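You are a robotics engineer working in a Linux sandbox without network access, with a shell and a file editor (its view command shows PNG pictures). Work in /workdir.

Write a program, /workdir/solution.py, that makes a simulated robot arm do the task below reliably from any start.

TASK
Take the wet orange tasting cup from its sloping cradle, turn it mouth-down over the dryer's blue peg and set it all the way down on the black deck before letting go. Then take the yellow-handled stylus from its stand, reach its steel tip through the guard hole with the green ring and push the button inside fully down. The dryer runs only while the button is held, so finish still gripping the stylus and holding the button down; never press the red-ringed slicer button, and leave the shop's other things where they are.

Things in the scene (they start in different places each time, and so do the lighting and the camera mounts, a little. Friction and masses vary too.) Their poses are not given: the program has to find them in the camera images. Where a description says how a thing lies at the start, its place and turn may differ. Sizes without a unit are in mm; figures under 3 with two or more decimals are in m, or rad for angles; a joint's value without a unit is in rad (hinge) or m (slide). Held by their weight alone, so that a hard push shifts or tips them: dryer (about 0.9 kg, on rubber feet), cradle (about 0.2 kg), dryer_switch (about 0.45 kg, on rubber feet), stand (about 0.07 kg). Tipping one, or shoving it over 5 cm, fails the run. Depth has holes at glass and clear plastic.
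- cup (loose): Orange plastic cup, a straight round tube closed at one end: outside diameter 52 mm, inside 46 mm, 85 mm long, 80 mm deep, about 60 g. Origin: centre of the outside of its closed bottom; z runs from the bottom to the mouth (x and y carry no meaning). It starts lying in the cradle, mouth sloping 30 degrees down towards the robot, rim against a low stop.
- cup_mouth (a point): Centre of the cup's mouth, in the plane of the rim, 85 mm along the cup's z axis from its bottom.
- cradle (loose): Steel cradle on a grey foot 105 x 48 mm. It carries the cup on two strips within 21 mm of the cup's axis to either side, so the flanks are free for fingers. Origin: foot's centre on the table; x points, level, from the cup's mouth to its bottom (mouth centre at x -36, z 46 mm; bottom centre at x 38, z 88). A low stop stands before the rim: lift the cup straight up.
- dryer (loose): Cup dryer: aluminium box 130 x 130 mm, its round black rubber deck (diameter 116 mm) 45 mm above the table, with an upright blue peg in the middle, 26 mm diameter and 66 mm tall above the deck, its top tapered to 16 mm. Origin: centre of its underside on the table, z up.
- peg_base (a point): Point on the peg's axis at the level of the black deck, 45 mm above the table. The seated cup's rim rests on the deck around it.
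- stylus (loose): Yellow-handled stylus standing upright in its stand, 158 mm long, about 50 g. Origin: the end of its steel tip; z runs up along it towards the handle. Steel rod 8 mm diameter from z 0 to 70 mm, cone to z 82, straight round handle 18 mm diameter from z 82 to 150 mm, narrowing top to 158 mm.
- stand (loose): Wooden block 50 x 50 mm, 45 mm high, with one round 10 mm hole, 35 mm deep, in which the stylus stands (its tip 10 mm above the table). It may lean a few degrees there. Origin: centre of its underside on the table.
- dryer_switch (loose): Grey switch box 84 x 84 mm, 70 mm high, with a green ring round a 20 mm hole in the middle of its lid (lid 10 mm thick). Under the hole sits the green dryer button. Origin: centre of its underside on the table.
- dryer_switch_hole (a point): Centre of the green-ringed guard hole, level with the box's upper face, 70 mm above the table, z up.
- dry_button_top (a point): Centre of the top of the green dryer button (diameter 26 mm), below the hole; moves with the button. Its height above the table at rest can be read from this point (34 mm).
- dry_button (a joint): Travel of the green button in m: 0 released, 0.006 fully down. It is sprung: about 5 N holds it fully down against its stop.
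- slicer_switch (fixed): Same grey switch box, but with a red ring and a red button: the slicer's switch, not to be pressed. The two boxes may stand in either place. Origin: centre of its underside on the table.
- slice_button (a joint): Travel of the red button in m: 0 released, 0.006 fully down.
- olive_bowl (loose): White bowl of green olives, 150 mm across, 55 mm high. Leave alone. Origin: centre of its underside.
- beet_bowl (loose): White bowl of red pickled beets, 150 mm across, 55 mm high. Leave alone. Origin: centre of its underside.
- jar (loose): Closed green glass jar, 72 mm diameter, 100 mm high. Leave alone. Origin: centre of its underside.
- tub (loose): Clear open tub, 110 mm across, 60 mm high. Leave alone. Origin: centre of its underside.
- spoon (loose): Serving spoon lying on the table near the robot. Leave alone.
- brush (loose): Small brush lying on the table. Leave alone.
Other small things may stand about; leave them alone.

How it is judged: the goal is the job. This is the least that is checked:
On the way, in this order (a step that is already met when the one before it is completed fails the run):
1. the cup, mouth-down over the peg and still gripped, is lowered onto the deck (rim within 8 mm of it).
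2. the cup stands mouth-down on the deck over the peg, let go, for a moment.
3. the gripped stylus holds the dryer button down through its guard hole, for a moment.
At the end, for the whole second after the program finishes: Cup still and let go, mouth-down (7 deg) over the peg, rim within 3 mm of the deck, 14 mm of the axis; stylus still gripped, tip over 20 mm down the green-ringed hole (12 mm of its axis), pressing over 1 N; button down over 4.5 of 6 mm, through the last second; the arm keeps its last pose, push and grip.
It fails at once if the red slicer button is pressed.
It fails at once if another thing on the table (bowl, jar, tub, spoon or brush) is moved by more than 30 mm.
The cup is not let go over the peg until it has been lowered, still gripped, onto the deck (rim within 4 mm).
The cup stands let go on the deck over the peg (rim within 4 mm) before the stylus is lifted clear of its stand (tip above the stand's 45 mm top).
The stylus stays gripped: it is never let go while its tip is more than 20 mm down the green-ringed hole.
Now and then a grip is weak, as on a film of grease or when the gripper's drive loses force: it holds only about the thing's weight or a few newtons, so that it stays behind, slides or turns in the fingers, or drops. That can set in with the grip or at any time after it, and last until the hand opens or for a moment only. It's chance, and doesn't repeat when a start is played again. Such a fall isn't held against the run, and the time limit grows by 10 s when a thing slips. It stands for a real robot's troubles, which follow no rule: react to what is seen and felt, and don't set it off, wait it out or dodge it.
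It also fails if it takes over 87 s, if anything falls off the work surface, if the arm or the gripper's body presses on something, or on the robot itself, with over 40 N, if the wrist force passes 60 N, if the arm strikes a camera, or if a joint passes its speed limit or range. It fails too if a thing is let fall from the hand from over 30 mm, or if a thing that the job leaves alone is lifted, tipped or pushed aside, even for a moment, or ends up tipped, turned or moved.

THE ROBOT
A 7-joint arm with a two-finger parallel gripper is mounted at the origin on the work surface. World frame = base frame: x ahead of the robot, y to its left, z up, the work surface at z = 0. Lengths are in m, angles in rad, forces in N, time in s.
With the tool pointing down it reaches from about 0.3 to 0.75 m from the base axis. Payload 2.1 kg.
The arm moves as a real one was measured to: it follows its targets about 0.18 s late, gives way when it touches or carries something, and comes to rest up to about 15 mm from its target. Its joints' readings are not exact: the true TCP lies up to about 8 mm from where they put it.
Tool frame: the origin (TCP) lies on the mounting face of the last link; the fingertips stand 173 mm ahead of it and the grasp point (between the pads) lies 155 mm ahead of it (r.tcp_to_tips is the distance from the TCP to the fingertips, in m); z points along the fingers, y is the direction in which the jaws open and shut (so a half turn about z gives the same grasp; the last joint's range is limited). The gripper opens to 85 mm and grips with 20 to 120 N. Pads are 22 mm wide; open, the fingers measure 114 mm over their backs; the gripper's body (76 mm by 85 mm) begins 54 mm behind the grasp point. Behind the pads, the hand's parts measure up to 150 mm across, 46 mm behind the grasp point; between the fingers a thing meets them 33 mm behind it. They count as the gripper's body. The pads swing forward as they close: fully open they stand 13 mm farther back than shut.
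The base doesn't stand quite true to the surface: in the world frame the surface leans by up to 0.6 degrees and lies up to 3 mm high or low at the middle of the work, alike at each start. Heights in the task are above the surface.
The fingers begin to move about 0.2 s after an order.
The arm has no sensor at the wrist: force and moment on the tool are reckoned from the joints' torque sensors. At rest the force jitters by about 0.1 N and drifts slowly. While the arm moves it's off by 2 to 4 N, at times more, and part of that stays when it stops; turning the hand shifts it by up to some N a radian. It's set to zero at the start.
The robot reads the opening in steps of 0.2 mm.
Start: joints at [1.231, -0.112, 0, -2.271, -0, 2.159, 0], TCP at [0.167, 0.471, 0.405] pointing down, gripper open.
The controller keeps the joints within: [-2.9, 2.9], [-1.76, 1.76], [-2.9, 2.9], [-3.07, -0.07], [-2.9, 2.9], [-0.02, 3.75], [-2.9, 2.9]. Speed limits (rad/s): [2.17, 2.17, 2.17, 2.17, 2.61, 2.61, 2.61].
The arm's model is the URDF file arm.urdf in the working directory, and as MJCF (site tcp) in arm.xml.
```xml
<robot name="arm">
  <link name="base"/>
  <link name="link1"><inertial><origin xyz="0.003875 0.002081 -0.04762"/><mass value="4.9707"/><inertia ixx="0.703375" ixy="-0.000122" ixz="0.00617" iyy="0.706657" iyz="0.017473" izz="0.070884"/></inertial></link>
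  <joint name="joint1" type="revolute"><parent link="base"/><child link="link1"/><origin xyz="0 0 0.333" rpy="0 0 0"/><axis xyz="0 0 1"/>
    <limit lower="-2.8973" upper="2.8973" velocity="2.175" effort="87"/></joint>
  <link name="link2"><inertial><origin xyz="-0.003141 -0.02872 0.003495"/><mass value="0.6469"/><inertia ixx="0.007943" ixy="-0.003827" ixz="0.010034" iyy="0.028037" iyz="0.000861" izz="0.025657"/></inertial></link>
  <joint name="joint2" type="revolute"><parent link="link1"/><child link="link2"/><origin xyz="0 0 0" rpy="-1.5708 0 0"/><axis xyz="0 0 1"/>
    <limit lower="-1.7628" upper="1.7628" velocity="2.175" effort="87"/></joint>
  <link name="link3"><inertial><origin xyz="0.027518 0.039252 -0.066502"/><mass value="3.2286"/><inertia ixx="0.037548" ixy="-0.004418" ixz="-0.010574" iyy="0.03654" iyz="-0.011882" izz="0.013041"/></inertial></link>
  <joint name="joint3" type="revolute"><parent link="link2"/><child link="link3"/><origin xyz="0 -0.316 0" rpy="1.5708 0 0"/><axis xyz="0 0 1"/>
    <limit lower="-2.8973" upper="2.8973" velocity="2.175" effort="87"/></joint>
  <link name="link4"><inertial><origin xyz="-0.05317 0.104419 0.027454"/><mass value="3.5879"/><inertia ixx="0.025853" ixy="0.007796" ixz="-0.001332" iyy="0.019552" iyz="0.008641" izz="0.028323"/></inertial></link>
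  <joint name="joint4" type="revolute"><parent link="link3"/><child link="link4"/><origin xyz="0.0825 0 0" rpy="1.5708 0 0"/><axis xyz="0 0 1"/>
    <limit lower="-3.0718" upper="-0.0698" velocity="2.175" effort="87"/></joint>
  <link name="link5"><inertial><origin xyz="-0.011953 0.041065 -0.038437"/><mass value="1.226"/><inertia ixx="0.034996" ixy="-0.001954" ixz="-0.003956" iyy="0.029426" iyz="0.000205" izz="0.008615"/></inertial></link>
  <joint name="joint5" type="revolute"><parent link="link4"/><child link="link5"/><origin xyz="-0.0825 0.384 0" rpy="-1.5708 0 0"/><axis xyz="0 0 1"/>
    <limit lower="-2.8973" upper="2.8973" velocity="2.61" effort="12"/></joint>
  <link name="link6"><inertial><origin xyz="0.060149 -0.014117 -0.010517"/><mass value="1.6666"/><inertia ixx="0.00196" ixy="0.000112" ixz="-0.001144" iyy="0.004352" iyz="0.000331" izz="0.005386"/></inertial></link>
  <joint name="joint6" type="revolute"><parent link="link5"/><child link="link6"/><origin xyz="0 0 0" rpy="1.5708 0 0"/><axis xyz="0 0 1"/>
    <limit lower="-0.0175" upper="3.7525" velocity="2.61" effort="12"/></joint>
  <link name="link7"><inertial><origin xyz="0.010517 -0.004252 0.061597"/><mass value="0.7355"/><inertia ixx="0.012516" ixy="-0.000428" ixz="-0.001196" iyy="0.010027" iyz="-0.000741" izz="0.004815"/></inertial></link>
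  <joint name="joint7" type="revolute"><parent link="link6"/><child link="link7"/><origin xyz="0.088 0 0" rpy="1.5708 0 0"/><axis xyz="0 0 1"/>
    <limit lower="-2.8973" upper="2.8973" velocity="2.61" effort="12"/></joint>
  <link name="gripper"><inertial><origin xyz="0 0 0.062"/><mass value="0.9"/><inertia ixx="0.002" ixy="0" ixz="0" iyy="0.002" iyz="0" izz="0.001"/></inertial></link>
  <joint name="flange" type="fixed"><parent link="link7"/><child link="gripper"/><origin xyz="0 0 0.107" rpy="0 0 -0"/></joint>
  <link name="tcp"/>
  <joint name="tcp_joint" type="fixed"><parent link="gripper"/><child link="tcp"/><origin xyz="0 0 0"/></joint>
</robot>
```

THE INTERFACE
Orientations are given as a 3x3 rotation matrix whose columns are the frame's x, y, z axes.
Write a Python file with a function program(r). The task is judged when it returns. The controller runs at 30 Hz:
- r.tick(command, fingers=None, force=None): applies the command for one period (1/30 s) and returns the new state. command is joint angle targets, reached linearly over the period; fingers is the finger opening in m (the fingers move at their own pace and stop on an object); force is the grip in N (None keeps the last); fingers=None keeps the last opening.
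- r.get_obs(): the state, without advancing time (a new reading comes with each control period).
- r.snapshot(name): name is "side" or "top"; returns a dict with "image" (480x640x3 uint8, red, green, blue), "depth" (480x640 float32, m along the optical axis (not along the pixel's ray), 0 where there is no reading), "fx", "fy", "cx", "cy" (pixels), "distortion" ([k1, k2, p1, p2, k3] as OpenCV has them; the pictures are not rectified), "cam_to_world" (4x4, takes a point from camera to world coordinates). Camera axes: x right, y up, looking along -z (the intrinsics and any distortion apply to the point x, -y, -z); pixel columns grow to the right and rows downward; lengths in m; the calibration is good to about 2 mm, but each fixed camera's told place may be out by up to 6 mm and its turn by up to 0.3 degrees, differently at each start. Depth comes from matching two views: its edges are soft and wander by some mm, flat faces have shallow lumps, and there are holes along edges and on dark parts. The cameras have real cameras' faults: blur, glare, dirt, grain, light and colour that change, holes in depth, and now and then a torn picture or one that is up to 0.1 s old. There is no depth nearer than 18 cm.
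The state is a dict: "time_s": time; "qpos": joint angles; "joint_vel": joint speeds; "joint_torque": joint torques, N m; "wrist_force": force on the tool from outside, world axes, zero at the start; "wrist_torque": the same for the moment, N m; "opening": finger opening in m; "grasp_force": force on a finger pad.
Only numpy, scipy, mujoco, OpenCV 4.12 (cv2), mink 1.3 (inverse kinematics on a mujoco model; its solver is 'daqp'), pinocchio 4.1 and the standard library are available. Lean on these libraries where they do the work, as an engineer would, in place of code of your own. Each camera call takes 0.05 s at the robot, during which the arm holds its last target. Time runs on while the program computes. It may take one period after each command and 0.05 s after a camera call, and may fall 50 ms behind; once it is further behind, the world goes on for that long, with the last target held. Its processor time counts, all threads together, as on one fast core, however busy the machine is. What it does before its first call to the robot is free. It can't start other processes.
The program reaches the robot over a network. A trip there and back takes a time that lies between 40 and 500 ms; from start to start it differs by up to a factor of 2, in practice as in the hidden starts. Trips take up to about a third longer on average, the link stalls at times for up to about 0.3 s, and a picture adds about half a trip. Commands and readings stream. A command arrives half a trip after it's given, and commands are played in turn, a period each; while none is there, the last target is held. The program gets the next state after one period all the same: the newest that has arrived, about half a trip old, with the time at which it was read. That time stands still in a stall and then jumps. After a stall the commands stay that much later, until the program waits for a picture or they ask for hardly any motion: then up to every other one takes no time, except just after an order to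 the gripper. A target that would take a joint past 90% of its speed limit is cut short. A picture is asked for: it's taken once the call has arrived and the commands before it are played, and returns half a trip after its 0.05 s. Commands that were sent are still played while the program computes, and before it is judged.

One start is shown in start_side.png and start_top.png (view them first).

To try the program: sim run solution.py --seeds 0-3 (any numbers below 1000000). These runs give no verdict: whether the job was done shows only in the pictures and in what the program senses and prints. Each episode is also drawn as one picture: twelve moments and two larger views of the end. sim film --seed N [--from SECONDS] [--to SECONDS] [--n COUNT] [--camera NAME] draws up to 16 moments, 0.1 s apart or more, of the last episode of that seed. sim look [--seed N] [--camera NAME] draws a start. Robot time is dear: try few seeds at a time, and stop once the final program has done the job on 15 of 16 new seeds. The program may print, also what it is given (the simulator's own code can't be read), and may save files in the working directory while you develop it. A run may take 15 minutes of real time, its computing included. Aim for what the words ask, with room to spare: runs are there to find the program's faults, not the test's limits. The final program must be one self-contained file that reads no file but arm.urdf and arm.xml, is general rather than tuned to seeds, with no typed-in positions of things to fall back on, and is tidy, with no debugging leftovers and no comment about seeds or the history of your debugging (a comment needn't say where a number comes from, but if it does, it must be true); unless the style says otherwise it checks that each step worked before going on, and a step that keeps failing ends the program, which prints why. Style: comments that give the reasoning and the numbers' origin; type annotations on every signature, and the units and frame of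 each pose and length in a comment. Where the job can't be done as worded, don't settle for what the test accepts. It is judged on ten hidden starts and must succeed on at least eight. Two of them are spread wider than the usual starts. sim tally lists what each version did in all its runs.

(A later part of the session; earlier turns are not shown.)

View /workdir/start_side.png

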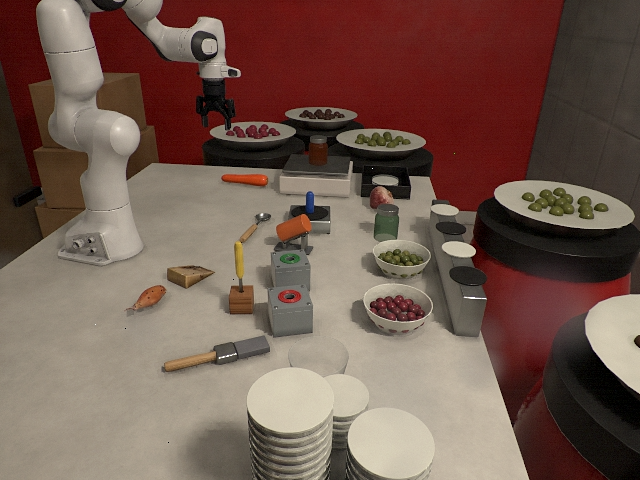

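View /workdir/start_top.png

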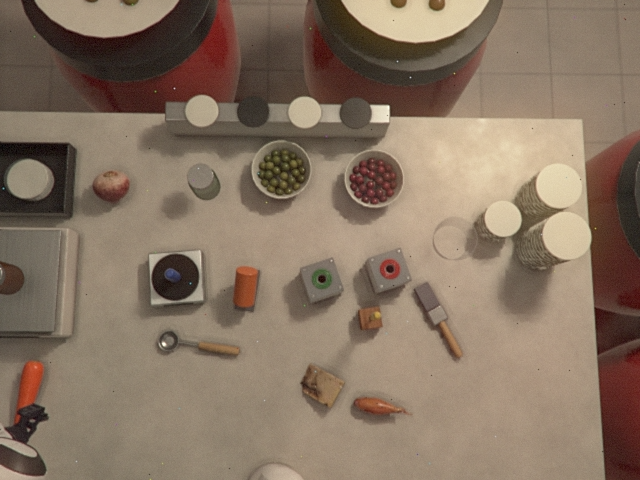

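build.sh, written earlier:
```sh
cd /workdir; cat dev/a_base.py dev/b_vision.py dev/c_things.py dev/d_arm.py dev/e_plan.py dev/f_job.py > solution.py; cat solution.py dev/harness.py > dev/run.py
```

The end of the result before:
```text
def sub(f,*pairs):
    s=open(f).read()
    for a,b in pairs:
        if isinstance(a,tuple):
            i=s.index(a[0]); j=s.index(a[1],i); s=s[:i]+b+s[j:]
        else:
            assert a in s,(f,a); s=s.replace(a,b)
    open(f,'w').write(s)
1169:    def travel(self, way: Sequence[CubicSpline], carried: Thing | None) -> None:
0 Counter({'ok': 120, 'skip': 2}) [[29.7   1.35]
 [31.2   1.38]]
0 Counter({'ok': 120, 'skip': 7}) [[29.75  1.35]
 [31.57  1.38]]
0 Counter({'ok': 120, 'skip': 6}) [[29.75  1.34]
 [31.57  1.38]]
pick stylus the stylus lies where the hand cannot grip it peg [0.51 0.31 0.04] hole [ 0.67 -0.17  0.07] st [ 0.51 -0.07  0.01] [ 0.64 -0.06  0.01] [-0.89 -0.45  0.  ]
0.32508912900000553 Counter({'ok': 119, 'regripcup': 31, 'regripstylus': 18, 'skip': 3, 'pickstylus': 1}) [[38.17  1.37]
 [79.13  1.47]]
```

```bash
cd /workdir && python - <<'E'
import sys; sys.path.insert(0,'dev')
from edit import sub
sub('dev/f_job.py',
(("        # If the pads lose their force with","    def put_back"),
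'''        # If the pads lose their force, or the thing is seen to have slid, it is better put back and
        # gripped afresh than lost in mid-air. The lift stops early only while it is hardly off its seat.
        firm = arm.move(shifted(self.taken, lift), 0.06,
                        lambda: arm.weak and arm.hand[2, 3] < self.taken[2, 3] + 0.005)
        arm.settle()
        expected = arm.hand @ self.in_hand
        slid = differs(thing, self.measure_held(thing), expected) > 0.008
        in_hole = np.linalg.norm((rest[:3, 3] - self.scene.hole)[:2]) < 0.012  # it must not be let go there
        if (slid or arm.weak or not firm) and not in_hole:
            self.put_back(thing, rest, lift)

'''))
E
sh dev/build.sh; cat dev/run.py > dev/injA.py; echo "HOOK=inject(('cup','lift',30,150,.0008),('stylus','lift',30,150,.0013))" >> dev/injA.py; sim run dev/injA.py --seeds 20-21
```

```text
seed 20: ran (72.24 s, 4.82 s of it while the program computed)
  peaks (forces smoothed over 0.04 s; joint_speed as a share of its limit): {'wrist_N': 13.66, 'joint_speed': 0.61}
  printed:
    [  1.6]  locate cup [455.4 -27.4  45.5] ax[55.5 15.7 29.8]
    [  1.6]  locate stylus [ 454.2 -185.     9.6] ax[-0.3  0.4 89.5]
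    [  1.6] peg [537.5 212.9  45. ] hole [ 583.6 -369.8   70. ] delay 0.25
    [  5.5] calib [-0.8 -5.1 -2.6] at [ 365.3 -213.5  127.6] ax[ 16.5  29.5 -55.4]
    [ 11.2]  trim [1.3 0.3 0.2] [508.6 -10.   81.6] ax[-14.4  -4.7 -74.8] q [0.04, 0.33, -0.02, -2.12, -0.09, 2.21, -0.25]
    [ 12.0]  fingers 51.0 gf 62 F [ 4.4 -0.1 -0.9]
    [ 13.0] INJECT ['cup', 'lift', 30, 150, 0.0008, 150, 0.051835000000000006]
    [ 14.3]  held cup [457.3 -27.8 122.1] ax[55.2 15.5 30.2] vs exp [0.7 0.3 1. ] 0.1deg 48 0.98 open 51.9 gf 31 F [ 3.7  1.6 -0.9]
    [ 18.9]  held cup [535.6 215.  120.4] ax[ 0.5 -0.7 89.1] vs exp [-1.6  2.2 -1.7] 0.4deg 70 0.99 open 51.9 gf 31 F [ 4.6 -4.4  3.1]
    [ 20.1]  correct [-0.2 -0.3 -0.7]
    [ 20.6]  held cup [536.9 212.8 122. ] ax[ 0.2 -0.1 89.8] vs exp [-0.1 -0.1 -0.3] 0.1deg 65 0.96 open 51.0 gf 62 F [ 5.  -3.8  3.1]
    [ 22.9]  lower True [ 0.1 -0.1 -0.3] F [ 3.6 -4.2  3.1]
    [ 24.0]  lower False [0.2 0.7 5. ] F [ 2.2 -4.8  6.5]
    [ 24.5]  held cup [537.2 214.6  43.9] ax[ 0.4 -0.9 89. ] vs exp [-0.4  0.6 -0. ] 0.7deg 62 1.00 open 51.0 gf 63 F [ 2.2 -4.8  6.6]
    [ 25.3]  fingers 84.9 gf 0 F [ 4.2 -4.4  3.5]
    The cup stands on the deck.
    [ 32.7] calib [-1.  -5.2 -2.2] at [ 423.4 -273.7  129.4] ax[ 29.5  16.6 -55.3]
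    [ 38.3]  trim [ 0.1 -0.2 -0. ] [ 453.6 -184.1  140.6] ax[  0.3  -0.4 -89.5] q [-0.38, 0.02, -0.0, -2.42, -0.0, 2.46, -0.64]
    [ 39.0]  fingers 16.3 gf 78 F [4.5 0.3 0.2]
    [ 40.1]  held stylus [ 454.5 -185.3   14.7] ax[-0.4  0.4 89.5] vs exp [0.1 0.  0. ] 0.1deg 31 1.00 open 16.3 gf 78 F [ 2.8 -0.  -0.1]
    [ 41.1]  lower True [ 0.5 -0.2  1.1] F [ 3.5 -0.2  1. ]
    [ 41.8]  fingers 51.0 gf 0 F [ 3.7 -0.1  0.4]
    Try 1 with the stylus failed: the grip on the stylus gave way, so it was put back.
    [ 47.1]  trim [ 0.1 -0.2 -0. ] [ 453.6 -184.1  140.6] ax[  0.3  -0.4 -89.5] q [-0.38, 0.02, -0.0, -2.42, -0.0, 2.46, -0.64]
    [ 47.8]  fingers 16.3 gf 78 F [ 4.4 -0.8  2.4]
    [ 48.8] INJECT ['stylus', 'lift', 30, 150, 0.0013, 150, 0.017561999999999998]
    [ 50.2]  held stylus [ 454.5 -184.1   86.5] ax[-0.2  0.4 89.6] vs exp [0.7 0.2 1.3] 0.0deg 50 1.00 open 17.6 gf 9 F [ 6.5 -0.9  0.2]
    [ 51.2]  correct [0.6 0.7 0. ]
    [ 53.6]  lower True [0.7 0.3 1.1] F [5.7 0.5 1.4]
    [ 54.3]  fingers 17.6 gf 9 F [5.9 0.5 1.4]
    Try 2 with the stylus failed: the grip on the stylus gave way, so it was put back.
    [ 59.6]  trim [ 0.1 -0.2 -0. ] [ 453.6 -184.1  140.6] ax[  0.3  -0.4 -89.5] q [-0.38, 0.02, -0.0, -2.42, -0.0, 2.46, -0.64]
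    [ 60.3]  fingers 16.3 gf 78 F [ 4.2 -0.2  1.1]
    [ 62.7]  held stylus [ 454.5 -184.1   86.4] ax[-0.2  0.4 89.6] vs exp [0.8 0.2 1.2] 0.1deg 50 1.00 open 16.3 gf 78 F [ 5.3 -0.5 -0.2]
    [ 65.2]  held stylus [ 586.4 -368.4   81.7] ax[-0.2 -0.1 89.8] vs exp [1.1 0.3 0.2] 0.2deg 35 1.00 open 16.3 gf 78 F [ 5.6 -0.6  0.2]
    [ 66.2]  correct [1.  1.4 0.2]
    [ 66.4]  held stylus [ 584.7 -368.4   82.3] ax[-0.1 -0.  89.9] vs exp [-0.   0.   0.1] 0.0deg 43 1.00 open 16.3 gf 78 F [ 5.7 -1.1 -0.4]
    [ 68.4]  lower True [0.4 1.4 0.1] F [ 4.7 -1.9  1.5]
    [ 68.7]  held stylus [ 584.4 -368.2   41.8] ax[-0.2 -0.1 89.8] vs exp [ 0.4  0.1 -0.3] 0.2deg 39 1.00 open 16.3 gf 78 F [ 4.7 -1.8  1.4]
    [ 70.6]  held stylus [ 585.2 -368.1   27.5] ax[-0.6 -0.2 89.4] vs exp [ 0.8  0.2 -0.1] 0.4deg 30 1.00 open 16.3 gf 79 F [ 4.8 -1.5 15.3]
    The dryer's button is held down.
    [ 70.6] end F [ 4.8 -1.5 15.3]
    key 0.33625
seed 21: ran (70.68 s, 3.19 s of it while the program computed)
  peaks (forces smoothed over 0.04 s; joint_speed as a share of its limit): {'wrist_N': 14.31, 'joint_speed': 0.62}
  printed:
    [  2.0]  locate cup [462.   20.8  46.7] ax[ 53.3 -19.9  29.5]
    [  2.0]  locate stylus [ 394.  -204.6   10.9] ax[-0.   1.2 88.8]
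    [  2.0] peg [635.7 284.   45. ] hole [ 599.1 -303.8   70. ] delay 0.28
    [  5.2] calib [ 5.6  6.4 -2.8] at [498.5 -62.1 166. ] ax[ -0.  -34.6 -55.4]
    [ 10.4]  trim [1.1 0.2 0.2] [513.8  -1.2  82.5] ax[-14.3   6.  -74.5] q [-0.09, 0.32, 0.03, -2.12, 0.11, 2.2, 0.26]
    [ 11.2]  fingers 51.0 gf 62 F [-0.2  0.3 -0.3]
    [ 12.2] INJECT ['cup', 'lift', 30, 150, 0.0008, 150, 0.051835000000000006]
    [ 13.6]  held cup [463.3  21.1 122.8] ax[ 52.7 -19.8  30.2] vs exp [ 0.1 -0.   0.2] 0.5deg 47 1.00 open 51.9 gf 30 F [-0.4 -0.5  0.2]
    [ 14.6]  correct [0.9 0.5 1. ]
    [ 17.0]  lower True [1.2 0.1 0.9] F [ 0.8 -1.3  1.3]
    [ 17.7]  fingers 51.9 gf 30 F [ 0.9 -1.2  1.3]
    Try 1 with the cup failed: the grip on the cup gave way, so it was put back.
    [ 23.6]  trim [1.1 0.2 0.2] [513.8  -1.2  82.5] ax[-14.3   6.  -74.5] q [-0.09, 0.32, 0.03, -2.12, 0.11, 2.2, 0.26]
    [ 24.3]  fingers 51.0 gf 62 F [ 0.1 -0.5 -1. ]
    [ 26.8]  held cup [463.4  21.1 122.3] ax[ 52.9 -19.8  29.9] vs exp [ 0.2 -0.1 -0.2] 0.3deg 47 1.00 open 51.0 gf 62 F [-0.6 -1.3 -1.3]
    [ 30.4]  held cup [634.3 285.1 122.3] ax[ 0.8 -1.  88.7] vs exp [-1.   1.2  0.2] 0.9deg 65 0.92 open 51.0 gf 62 F [ 2.5 -4.   1. ]
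    [ 32.7]  lower True [-0.2 -0.4 -0.4] F [ 1.  -4.3  2.9]
    [ 33.9]  lower False [ 0.2 -0.4  5.9] F [-1.3 -4.2  5.6]
    [ 34.4]  held cup [635.7 283.5  45. ] ax[-0.2  0.2 89.8] vs exp [ 0.  -0.4  0.1] 0.6deg 67 0.99 open 51.0 gf 63 F [-1.4 -4.1  5.8]
    [ 35.4]  fingers 84.9 gf 0 F [ 0.8 -3.8  2.1]
    The cup stands on the deck.
    [ 40.3] calib [ 6.6  5.4 -2.6] at [ 456.1 -265.1  130.9] ax[ -0.1  34.6 -55.4]
    [ 45.3]  trim [0.5 0.8 0. ] [ 394.  -201.9  141.9] ax[  0.   -1.2 -88.8] q [-0.49, -0.11, -0.0, -2.58, -0.02, 2.49, -0.75]
    [ 46.0]  fingers 16.3 gf 78 F [ 2.1 -0.9  0.6]
    [ 47.0] INJECT ['stylus', 'lift', 30, 150, 0.0013, 150, 0.017561999999999998]
    [ 48.4]  held stylus [ 392.6 -203.1   88.4] ax[ 0.3  1.2 88.7] vs exp [-0.3 -0.   2. ] 0.3deg 52 1.00 open 17.6 gf 12 F [ 1.2 -0.9 -1.3]
    [ 49.3]  correct [0.3 0.2 0.2]
    [ 51.7]  lower True [0.7 0.6 1.7] F [0.6 0.5 2.2]
    [ 52.5]  fingers 17.6 gf 12 F [0.7 0.6 2.5]
    Try 1 with the stylus failed: the grip on the stylus gave way, so it was put back.
    [ 57.8]  trim [0.5 0.8 0. ] [ 394.  -201.9  141.9] ax[  0.   -1.2 -88.8] q [-0.49, -0.11, -0.0, -2.58, -0.02, 2.49, -0.75]
    [ 58.5]  fingers 16.3 gf 78 F [ 1.6 -0.3  0.3]
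    [ 60.9]  held stylus [ 393.7 -202.8   87.3] ax[ 0.1  1.2 88.8] vs exp [0.9 0.3 0.9] 0.1deg 51 0.89 open 16.3 gf 78 F [ 1.6 -0.3  0.9]
    [ 63.5]  held stylus [ 602.5 -303.    80.3] ax[-0.3 -0.1 89.7] vs exp [ 1.7 -0.  -1. ] 0.3deg 53 1.00 open 16.3 gf 78 F [ 1.7 -1.8 -1. ]
    [ 64.6]  correct [0.3 1.5 0.3]
    [ 64.9]  held stylus [ 599.3 -302.2   83.3] ax[ 0.1 -0.1 89.9] vs exp [0.1 0.  1. ] 0.0deg 35 1.00 open 16.3 gf 78 F [ 1.8 -1.8 -0.7]
    [ 66.8]  lower True [ 0.2  0.9 -0. ] F [1.5 0.3 0.4]
    [ 67.1]  held stylus [ 597.7 -302.9   41.8] ax[ 0.7 -0.  89.3] vs exp [-1.6 -0.  -0.2] 0.7deg 32 1.00 open 16.3 gf 78 F [1.7 0.4 0.4]
    [ 69.1]  held stylus [ 597.6 -302.8   30.9] ax[ 0.8  0.  89.2] vs exp [0.2 0.1 1.9] 0.1deg 28 1.00 open 16.3 gf 79 F [ 1.9  0.4 15. ]
    The dryer's button is held down.
    [ 69.1] end F [ 1.9  0.4 15. ]
    key 0.36338
seed 20 drawn, picture: /workdir/pics/film_29_20.png
seed 21 drawn, picture: /workdir/pics/film_29_21.png
2 run
```

```bash
cd /workdir && python - <<'E'
import sys; sys.path.insert(0,'dev')
from edit import sub
sub('dev/d_arm.py',
('''        self.fingers, self.grip_force = opening, force
        self.wait(self.delay + 0.35)  # they start 0.2 s after the order
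''','''        before = self.state["opening"]
        self.fingers, self.grip_force = opening, force
        for _ in range(round((self.delay + 1.0) * RATE)):  # they start after 0.2 s, or later if the link stalls
            self.tick()
            if abs(self.state["opening"] - before) > 0.002:
                break
'''))
sub('dev/f_job.py',
('''        arm.set_fingers(self.opening, GENTLE)
''','''        arm.set_fingers(self.opening, GENTLE)
        if arm.state["opening"] < self.opening - 0.01:
            raise StepFailed("the fingers do not open")
'''),
('''            # Down means seen nearer to the stop than to the button's rest, and felt well over its 5 N.
            seen = self.measure_held(STYLUS)
            if seen[2, 3] < BUTTON_HEIGHT - BUTTON_TRAVEL / 2 and arm.lift_force - free > 8:
''','''            # With the tip hidden, the camera gives its height to about 3 mm. That shows that it is on the
            # button; a force well over the spring's 5 N shows that the button is at its stop.
            seen = self.measure_held(STYLUS)
            if seen[2, 3] < BUTTON_HEIGHT - 0.001 and arm.lift_force - free > 8:
'''))
sub('dev/c_things.py',("STAND_HEIGHT, STAND_FLOOR = 0.045, 0.010","STAND_HEIGHT = 0.045"))
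E
sh dev/build.sh; awk 'length>120{print FILENAME": "FNR": "length}' dev/[a-f]_*.py; python -m pyflakes solution.py 2>&1 | head; python - <<'E'
import ast,re
src=open('/workdir/solution.py').read(); t=ast.parse(src)
for n in ast.walk(t):
    if isinstance(n,ast.FunctionDef):
        if n.returns is None or any(a.annotation is None and a.arg!='self' for a in n.args.args+([n.args.vararg] if n.args.vararg else [])): print('annot',n.name)
        if len(re.findall(r'\b'+n.name+r'\b',src))<2: print('unused',n.name)
    if isinstance(n,(ast.Import,ast.ImportFrom)):
        for a in n.names:
            if len(re.findall(r'\b'+(a.asname or a.name)+r'\b',src))<2: print('imp',a.name)
for n in t.body:
    if isinstance(n,ast.Assign):
        for x in ast.walk(n.targets[0]):
            if isinstance(x,ast.Name) and len(re.findall(r'\b'+x.id+r'\b',src))<2: print('const',x.id)
E
grep -n -i -E "seed|debug" solution.py
```

```text
dev/c_things.py: 241: 122
dev/f_job.py: 373: 122
dev/f_job.py: 379: 126
dev/f_job.py: 400: 128
dev/f_job.py: 426: 123
imp annotations
unused program
436:    seeds = points[::1 + len(points) // 300, :2]
437:    centre = seeds[tree.query_ball_point(seeds, radius, return_length=True).argmax()]
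639:        # The spare freedom is spent on staying near the seed, the upper arm's roll above all.
648:    def solve(self, hand: Array, seed: Array, rounds: int = 30) -> Array | None:
649:        """Joint angles (rad) near the seed that give a hand pose; None if there are none."""
650:        self.state.update(seed)
755:    def nearby(self, hand: Array, seed: Array) -> Array:
756:        """Joint angles (rad) close to the seed for a hand pose."""
757:        q = self.kinematics.solve(np.linalg.solve(self.base, hand), seed)
```

```bash
cd /workdir && python - <<'E'
import sys; sys.path.insert(0,'dev')
from edit import sub
sub('dev/c_things.py',
("    seeds = points[::1 + len(points) // 300, :2]\n    centre = seeds[tree.query_ball_point(seeds, radius, return_length=True).argmax()]",
 "    some = points[::1 + len(points) // 300, :2]\n    centre = some[tree.query_ball_point(some, radius, return_length=True).argmax()]"),
("        guesses.append(min((fit_cloud(thing, points, s, hand, [0.01, 0, 0.01, 0, 0.3, 0]) for s in starts), key=first)[1])\n",
 "        rough = [fit_cloud(thing, points, start, hand, [0.01, 0, 0.01, 0, 0.3, 0]) for start in starts]\n        guesses.append(min(rough, key=first)[1])\n"))
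sub('dev/d_arm.py',
("staying near the seed, the upper arm's roll above all","moving the joints least, the upper arm's roll above all"),
("seed: Array","near: Array"),
("Joint angles (rad) near the seed that give a hand pose; None if there are none.","Joint angles (rad) close to `near` that give a hand pose; None if there are none."),
("self.state.update(seed)","self.state.update(near)"),
("close to the seed for","close to `near` for"),
("hand), seed)","hand), near)"),
('''the friction is what leaves it up to 15 mm short. This model matches
# logged moves to about 0.1 N m, and commands are led by just enough to cancel it.''',
'''the friction is what leaves it up to 15 mm short. The numbers are fitted
# to logged moves, and commands are led by just enough to cancel the lag and the friction.'''))
sub('dev/f_job.py',
("takes a thing off its seat, or the fingers off a thing, with 30 mm to spare","takes the cup off the 66 mm peg, the stylus off its stand, or the fingers off either"),
("PRESS = 11.0  # N: the button needs 5, and the arm's springs give up 4 if the stylus slides 6 mm",
 "# N. The button needs 5. In a weak grip the stylus can slide 6 mm before its top meets the hand,\n# and over that way the arm's springs give up about 4.\nPRESS = 11.0"),
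('''                likes = [pose_of(spot, Rotation.align_vectors([axis, y], [self.in_hand[:3, 2], [0, 1, 0]])[0].as_matrix())
                         for y in (np.cross(UP, axis), np.cross(axis, UP))]
                hand = self.hand_for(rest[:3, 3], axis, min(likes, key=lambda like: like[2, 2]))
''','''                turns = [Rotation.align_vectors([axis, y], [self.in_hand[:3, 2], [0, 1, 0]])[0].as_matrix()
                         for y in (np.cross(UP, axis), np.cross(axis, UP))]
                hand = self.hand_for(rest[:3, 3], axis, pose_of(spot, min(turns, key=lambda t: t[2, 2])))
'''),
('''                if gap > 0.012 and arm.posture(hand) is not None and (q := arm.posture(shifted(hand, LIFT * UP))) is not None:
''','''                if gap < 0.012 or arm.posture(hand) is None:
                    continue
                if (q := arm.posture(shifted(hand, LIFT * UP))) is not None:
'''),
('''        # Where depth is missing there may be glass or clear plastic.
''','''        # Where depth is missing there may be glass or clear plastic: keep 20 pixels (50 mm) away.
'''),
('''        blind = cv2.dilate(cv2.erode((top.depth == 0).astype(np.uint8), np.ones((2, 2), np.uint8)), np.ones((41, 41), np.uint8))
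        spots = spots[sample(blind, top.camera.project(spots)) == 0]
''','''        holes = cv2.erode((top.depth == 0).astype(np.uint8), np.ones((2, 2), np.uint8))
        spots = spots[sample(cv2.dilate(holes, np.ones((41, 41), np.uint8)), top.camera.project(spots)) == 0]
'''),
('''                cost = blindness(hand, self.scene.cameras) + effort(q, arm.q) + crowding(clearance(down, boxes, obstacles))
                options.append((cost, q))
''','''                gap = clearance(down, boxes, obstacles)
                options.append((blindness(hand, self.scene.cameras) + effort(q, arm.q) + crowding(gap), q))
'''),
('''def program(r''','''def begin(robot: Any) -> Job:
    """Survey the table, with fresh pictures if the first ones will not do."""
    for attempt in range(TRIES):
        try:
            return Job(robot)
        except StepFailed as reason:
            print(f"Survey {attempt + 1} failed: {reason}.")
    raise StepFailed(f"the survey failed {TRIES} times")


def program(r'''),
("job = Job(r)","job = begin(r)"))
E
sh dev/build.sh; awk 'length>120{print FILENAME": "FNR": "length}' dev/[a-f]_*.py; grep -n -i "seed" solution.py
cat > /tmp/g.py <<'E'
import sys; sys.path.insert(0,'dev')
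from fake import *
rng=np.random.default_rng(0); out=[]
for i in range(4):
    r,j=make(i); V=[View(j.scene.cameras[n],[r.d[n][0]]) for n in('top','side')]
    for k in range(10):
        p=pose_of([rng.uniform(.2,.3),rng.uniform(-.1,.1),.13]); o=[]
        for parts,q in ((CUP.parts,p),(STYLUS.parts,p),([TIPS],p),([RINGS['green']],p)):
            f=fit_outline(V,parts,q,q,[.01]*3+[0]*3,WIDE); o.append(f.share)
        out.append(o)
print(np.percentile(out,[50,90,100],axis=0))
E
OMP_NUM_THREADS=1 python /tmp/g.py; OMP_NUM_THREADS=1 python dev/t9.py drop 5 | tail -4; cat dev/run.py > dev/injA.py; echo "HOOK=inject(('stylus','line_up',22,12,.006))" >> dev/injA.py; sim run dev/injA.py --seeds 13,22
```

```text
[[0.05 0.01 0.14 0.  ]
 [0.13 0.14 0.4  0.  ]
 [0.17 0.16 0.5  0.03]]
lower cup the arm has no path to its next pose peg [0.65 0.26 0.04] hole [ 0.56 -0.17  0.07] st [ 0.39 -0.07  0.01] [0.6  0.03 0.03] [0.43 0.9  0.  ]
0.3274301020000081 Counter({'ok': 119, 'regripcup': 31, 'regripstylus': 15, 'skip': 6, 'lowercup': 1}) [[36.77  1.36]
 [67.3   1.41]]
seed 13: stopped at 87.00 s: out of time (87.0 s, 5.0 s of it while the program computed)
  peaks (forces smoothed over 0.04 s; joint_speed as a share of its limit): {'wrist_N': 6.4, 'joint_speed': 0.61}
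  printed:
    [  1.9]  locate cup [434.9  34.5  46.6] ax[ 51.3 -22.9  29.3]
    [  1.9]  locate stylus [ 401.8 -143.4   10.5] ax[-0.1  0.9 89.1]
    [  1.9] peg [624.6 330.   45. ] hole [ 601.  -286.1   70. ] delay 0.29
    [  9.9] calib [ 5.1  5.6 -4.1] at [560.5 -49.1 165.4] ax[ -0.  -34.6 -55.4]
    [ 15.4]  trim [1.1 0.1 0.2] [485.3   9.4  82.2] ax[-14.1   7.  -74.3] q [-0.08, 0.26, 0.04, -2.23, 0.13, 2.24, 0.32]
    [ 16.1]  fingers 51.0 gf 62 F [ 7.5  1.4 -1.5]
    [ 17.1]  held cup [436.4  34.6  48.5] ax[ 51.2 -22.9  29.4] vs exp [ 0.2 -0.1  0.6] 0.0deg 38 1.00 open 52.2 gf 19 F [ 8.2  2.1 -1.7]
    [ 18.2]  lower True [ 1.1 -0.6  0.6] F [ 7.8  2.2 -0.5]
    [ 18.9]  fingers 84.9 gf 0 F [ 8.1  1.9 -0.2]
    Try 1 with the cup failed: the grip on the cup gave way, so it was put back.
    [ 25.3]  trim [1.1 0.1 0.2] [485.3   9.4  82.2] ax[-14.1   7.  -74.3] q [-0.08, 0.26, 0.04, -2.23, 0.13, 2.24, 0.32]
    [ 26.1]  fingers 51.0 gf 62 F [ 5.9  3.6 -1.6]
    [ 28.5]  held cup [436.5  34.9 121.7] ax[ 51.  -22.8  29.7] vs exp [ 0.4 -0.1 -0.3] 0.2deg 42 1.00 open 51.0 gf 62 F [7.2 3.9 1.6]
    [ 32.2]  held cup [624.3 329.2 121.2] ax[ 0.3 -0.2 89.6] vs exp [ 0.6 -0.1 -0.3] 0.1deg 68 0.94 open 51.0 gf 62 F [ 5.   4.5 -1.5]
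    [ 34.5]  lower True [-0.7 -0.5 -1. ] F [ 4.2  6.  -1.2]
    [ 35.6]  lower False [-0.3 -0.6  5.5] F [2.1 5.5 2.3]
    [ 36.2]  held cup [623.7 330.7  44.8] ax[ 0.7 -0.6 89.1] vs exp [-0.4  1.   0.3] 0.6deg 63 0.94 open 51.0 gf 63 F [2.1 5.6 2.3]
    [ 37.1]  fingers 84.9 gf 0 F [ 4.4  6.7 -0.9]
    The cup stands on the deck.
    [ 44.0] calib [ 4.6  4.7 -4.6] at [ 370.8 -262.9  128.8] ax[ 29.5  16.6 -55.3]
    [ 49.4]  trim [ 0.4  0.3 -0. ] [ 401.5 -141.3  141.4] ax[  0.1  -0.9 -89.1] q [-0.35, -0.16, -0.0, -2.63, -0.01, 2.49, -0.61]
    [ 50.1]  fingers 16.3 gf 78 F [3.5 2.3 0.8]
    [ 52.5]  held stylus [ 400.9 -142.5   86.8] ax[ 0.  1. 89.] vs exp [-0.1  0.   1. ] 0.1deg 50 1.00 open 16.3 gf 78 F [ 2.5  4.8 -1.7]
    [ 53.4] INJECT ['stylus', 'line_up', 22, 12, 0.006, 12, 0.022261999999999997]
    Try 1 with the stylus failed: the stylus has slipped out of the fingers.
    [ 61.1]  locate stylus [ 452.  -303.5    7.7] ax[ 73.  -17.    0.2]
    [ 62.0]  locate stylus [ 452.2 -303.6    7.9] ax[ 73.1 -16.9   0.1]
    [ 67.7]  trim [0.3 0.1 0.5] [ 469.4 -308.9   20.2] ax[  0.1  -0.  -89.9] q [-0.6, 0.46, 0.0, -2.17, 0.01, 2.64, -0.31]
    [ 68.5]  fingers 5.9 gf 41 F [4.2 4.3 1.4]
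    [ 70.9]  held stylus [ 453.  -303.2   82.5] ax[ 73.1 -16.9   0.5] vs exp [ 1.1 -0.3 -1.2] 0.4deg 78 1.00 open 5.9 gf 41 F [5.2 3.3 1.7]
    Try 2 with the stylus failed: the stylus is held by the wrong end.
    [ 77.0]  lower True [-0.5  0.3  0.1] F [ 7.  -1.  -0.3]
    [ 77.8]  fingers 41.0 gf 0 F [ 6.9 -1.   0.3]
    [ 86.2]  trim [-0.7  1.  -0. ] [ 383.9 -308.9   22.4] ax[ 37.8  20.7 -45. ] q [-1.34, 0.44, 0.39, -2.36, 1.15, 2.46, 0.59]
    [ 86.9] end F [ 3.8 -5.1 -0.8]
    key 0.36118
seed 22: stopped at 97.01 s: out of time (97.01 s, 6.38 s of it while the program computed)
  peaks (forces smoothed over 0.04 s; joint_speed as a share of its limit): {'wrist_N': 9.78, 'joint_speed': 0.61}
  printed:
    [  2.1]  locate cup [503.4  37.6  45.6] ax[57.6 10.8 30.1]
    [  2.1]  locate stylus [ 436.6 -202.2    9.5] ax[ 0.2  0.3 89.6]
    [  2.1] peg [520.2 229.9  45. ] hole [ 534.  -140.6   70. ] delay 0.31
    [  5.6] calib [-5.4  0.  -5.3] at [ 408.7 -110.7  164.5] ax[  0.1 -34.6 -55.4]
    [ 11.6]  correct [0.9 0.8 0.1]
    [ 11.6]  trim [0.9 0.8 0.1] [557.8  49.7  82. ] ax[-14.5  -3.2 -75.1] q [0.1, 0.46, -0.01, -1.89, -0.03, 2.11, -0.11]
    [ 12.3]  fingers 50.9 gf 62 F [-0.6  1.7  0.2]
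    [ 14.8]  held cup [504.   38.6 119.6] ax[57.4 10.9 30.3] vs exp [-0.2 -0.  -1.2] 0.0deg 49 1.00 open 50.9 gf 62 F [-2.7  2.8  0.4]
    [ 19.3]  held cup [519.9 228.4 121.8] ax[ 0.4 -0.3 89.5] vs exp [-0.  -1.1  0.1] 0.1deg 70 0.96 open 50.9 gf 62 F [ 1.7  2.7 -0.7]
    [ 21.6]  lower True [ 0.3 -0.2 -0.2] F [ 2.6  1.8 -0.6]
    [ 22.7]  lower False [-0.1  0.5  4.2] F [0.  1.7 3.2]
    [ 23.3]  held cup [520.3 230.2  44.1] ax[ 0.3 -0.4 89.5] vs exp [ 0.3 -0.6  0.9] 0.2deg 72 1.00 open 50.9 gf 63 F [-0.1  1.7  3.3]
    [ 24.3]  fingers 84.9 gf 0 F [2.1 2.2 0.5]
    The cup stands on the deck.
    [ 31.0] calib [-5.2 -0.8 -4.7] at [ 376.1 -261.5  169.8] ax[ 29.5  16.6 -55.3]
    [ 36.7]  trim [ 0.  -0.3  0. ] [ 436.9 -201.4  140.5] ax[ -0.2  -0.3 -89.6] q [-0.43, 0.02, -0.0, -2.42, -0.0, 2.45, -0.7]
    [ 37.4]  fingers 16.3 gf 78 F [-0.3  1.9 -1.6]
    [ 39.0]  held stylus [ 435.8 -202.    11.9] ax[ 0.4  0.2 89.6] vs exp [ 0.1 -0.1 -4.3] 0.0deg 36 1.00 open 16.1 gf 78 F [-0.8  0.8 -0.3]
    [ 40.1]  lower True [ 0.5 -0.2  1.8] F [-1.6  1.7  1.1]
    [ 40.9]  fingers 51.0 gf 0 F [-1.1  1.5 -0.2]
    Try 1 with the stylus failed: the grip on the stylus gave way, so it was put back.
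    [ 46.5]  trim [ 0.  -0.3  0. ] [ 436.9 -201.4  140.5] ax[ -0.2  -0.3 -89.6] q [-0.43, 0.02, -0.0, -2.42, -0.0, 2.45, -0.7]
    [ 47.2]  fingers 16.3 gf 78 F [-2.  3. -0.]
    [ 49.7]  held stylus [ 437.2 -201.2   85.8] ax[ 0.2  0.3 89.6] vs exp [0.5 0.2 0.8] 0.1deg 50 1.00 open 16.3 gf 78 F [-1.7  1.6  1.3]
    [ 50.6] INJECT ['stylus', 'line_up', 22, 12, 0.006, 12, 0.022261999999999997]
    Try 2 with the stylus failed: the stylus has slipped out of the fingers.
    [ 57.6]  locate stylus [ 510.5 -111.2   28.9] ax[ 25.8 -35.4  43.6]
    [ 58.5]  locate stylus [ 511.2 -108.9   30.1] ax[ 25.5 -36.5  42.7]
    [ 63.7]  trim [0.7 0.1 0.1] [ 567.6 -186.9  118.9] ax[-12.9  17.9 -67.7] q [-0.44, 0.58, 0.05, -1.6, 0.18, 1.86, 0.47]
    [ 64.5]  fingers 16.3 gf 78 F [-1.   2.5  1.6]
    [ 67.2]  held stylus [ 512.9 -110.3  103.5] ax[ 25.5 -35.7  43.5] vs exp [ 1.3 -0.4 -1.1] 0.3deg 18 1.00 open 16.3 gf 78 F [2.  3.9 0.4]
    [ 70.2]  held stylus [ 530.  -138.    81.3] ax[ 0.4 -0.5 89.4] vs exp [-1.8  2.   0. ] 0.4deg 42 1.00 open 16.3 gf 78 F [1.8 3.5 1.3]
    [ 71.3]  correct [-0.6  0.5 -0.8]
    [ 71.9]  held stylus [ 532.4 -139.3   81.2] ax[ 0.3 -0.2 89.6] vs exp [-0.6  0.8  0.1] 0.2deg 46 1.00 open 16.3 gf 78 F [1.9 3.2 0.7]
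    [ 72.9]  correct [-0.8  0.3 -0.5]
    [ 73.6]  held stylus [ 532.7 -140.    81.4] ax[ 0.2 -0.1 89.7] vs exp [-0.1  0.1 -0. ] 0.1deg 42 1.00 open 16.3 gf 78 F [2.3 3.3 0.3]
    [ 75.0]  lower False [ 1.3 -0.7 26.1] F [1.8 0.3 2.1]
    [ 75.7]  held stylus [ 536.3 -142.4   68.3] ax[-0.4  0.4 89.4] vs exp [0.2 0.  0.2] 0.1deg 42 1.00 open 16.3 gf 78 F [1.6 0.3 2.2]
    [ 76.9]  correct [-0.9 -0.  -0.6]
    [ 77.9]  correct [-0.8  0.7 -0.8]
    [ 79.0]  lower False [ 1.1 -0.5 26.4] F [2.8 2.8 1.8]
    [ 79.7]  held stylus [ 535.4 -136.8   68.3] ax[-0.2  0.3 89.6] vs exp [-0.3  0.5 -0. ] 0.2deg 41 0.96 open 16.3 gf 78 F [3.  2.6 1.5]
    [ 80.9]  correct [-0.9  0.  -0.6]
    [ 81.9]  correct [-0.8  0.2 -0.3]
    [ 83.0]  lower False [ 0.8 -0.8 26.3] F [0.9 2.2 0.5]
    [ 83.7]  held stylus [ 535.2 -147.    68.3] ax[-0.2  0.3 89.6] vs exp [-0.2  0.4  0. ] 0.1deg 44 1.00 open 16.3 gf 78 F [1.  2.  0.6]
    [ 84.8]  correct [-0.9 -0.  -0.6]
    [ 85.9]  correct [-0.9  0.6 -0.7]
    [ 87.0]  lower False [ 0.9 -0.6 26.3] F [2.2 2.6 1.5]
    [ 87.7]  held stylus [ 540.2 -141.6   68.5] ax[-0.1  0.2 89.7] vs exp [-0.4  0.8  0.2] 0.3deg 40 1.00 open 16.3 gf 78 F [2.4 2.6 1.5]
    [ 88.8]  correct [-1.  -0.3 -0.6]
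    [ 89.9]  correct [-0.9  0.5 -0.7]
    [ 91.0]  lower False [ 1.1 -0.6 26.5] F [1.4 2.3 1.7]
    [ 91.7]  held stylus [ 531.1 -142.3   68.5] ax[-0.3  0.3 89.6] vs exp [0.2 0.1 0. ] 0.2deg 47 1.00 open 16.3 gf 78 F [1.4 2.5 1.7]
    Try 3 with the stylus failed: the stylus does not go into the hole.
    [ 95.7]  held stylus [ 532.3 -140.4   78.4] ax[ 0.4 -0.2 89.6] vs exp [-0.3  0.2 -0.6] 0.1deg 45 1.00 open 16.3 gf 78 F [ 2.7  2.5 -0.9]
    [ 96.9] end F [-0.5  3.1  9.2]
    key 0.33215
seed 13 drawn, picture: /workdir/pics/film_31_13.png
seed 22 drawn, picture: /workdir/pics/film_31_22.png
2 run
```

View /workdir/pics/film_31_22.png

```bash
cd /workdir && OMP_NUM_THREADS=1 python dev/vr.py 0.33215; cat dev/t1.py | head -30
```

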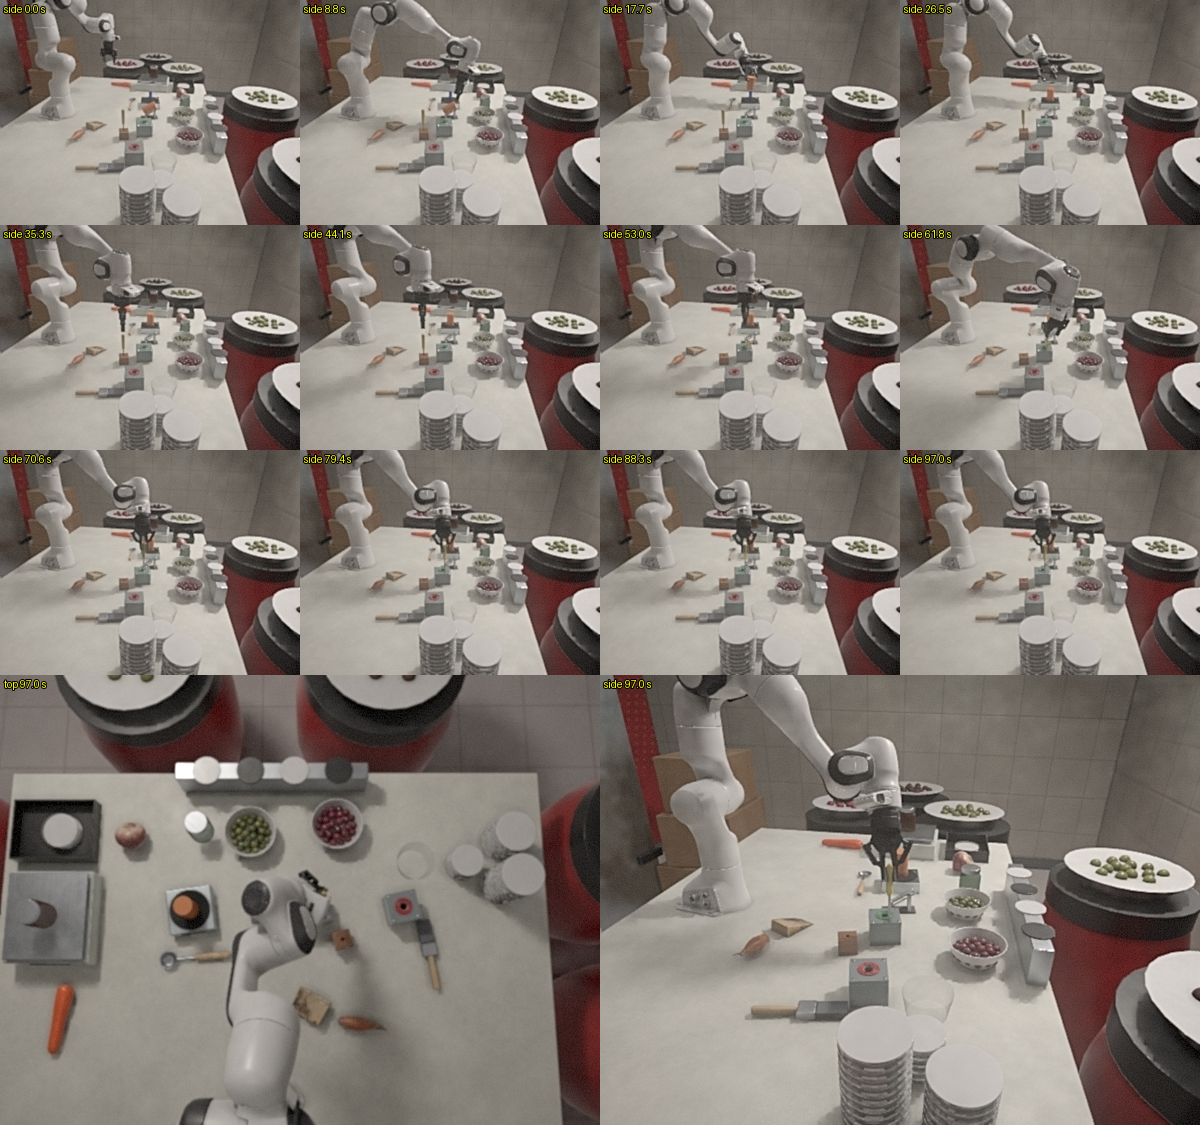

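```text
exec(open('dev/a_base.py').read()+open('dev/b_vision.py').read())
import pickle,time
np.set_printoptions(precision=1,suppress=True,linewidth=200)
def draw(view,parts,pose,half=24,k=6,c=None):
    u=view.camera.project(apply(pose,np.vstack([p.vertices for p in parts]).mean(0)[None] if c is None else np.array([c])))[0]; c0=np.clip(np.round(u).astype(int)-half,0,[640-2*half,480-2*half])
    im=cv2.resize(np.clip(view.image[c0[1]:c0[1]+2*half,c0[0]:c0[0]+2*half,::-1]*170,0,255).astype(np.uint8),None,fx=k,fy=k,interpolation=cv2.INTER_CUBIC)
    for p in parts:
        e=find_edges(view,p,pose,2)
        if e is None: continue
        for a in view.camera.project(apply(pose,e.points)): cv2.circle(im,tuple(((a-c0+.5)*k).astype(int)),1,(255,255,255),-1)
        for a,w in zip(e.found,e.weight):
            if w>.3: cv2.circle(im,tuple(((a-c0+.5)*k).astype(int)),1,(255,0,255),-1)
    return im
if __name__=='__main__':
  rows=[]
  for i in range(8):
    d=pickle.load(open(f'data/s{i}.pkl','rb')); t=time.process_time()
    V=[]
    for n in('top','side'):
        c=Camera(d[n][0]); c.level(merged_depth(d[n])); V.append(View(c,d[n]))
    t1=time.process_time()-t
    row=[]
    for col,z,parts in (('green',.07,[Part(lathe((0,.023)),'green')]),('blue',.045,[Part(lathe((0,.013),(.058,.013),(.066,.008)),'blue')]),('blue',.045,[Part(lathe((0,.058)),'dark')])):
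        P=V[0].coloured(col,.17); P=P[(P[:,2]>.06)&(P[:,2]<(.08 if col=='green' else .12))]; c=np.median(P,0); c[2]=z
        o=[]
        for v in V:
            f=fit_outline([v],parts,pose_of(c),pose_of(c),[.02,.02,0,0,0,0],(7,4,2,2)); e=find_edges(v,parts[0],f.pose,2)
            o.append(f.pose[:2,3]); print(f'{f.share:.2f} {np.median(e.misfit(f.pose)):.2f}',end=' ')
            row.append(draw(v,parts,f.pose,30,4))
        print((o[1]-o[0])*1e3,end=' | ')
```

View /workdir/pics/vr.png

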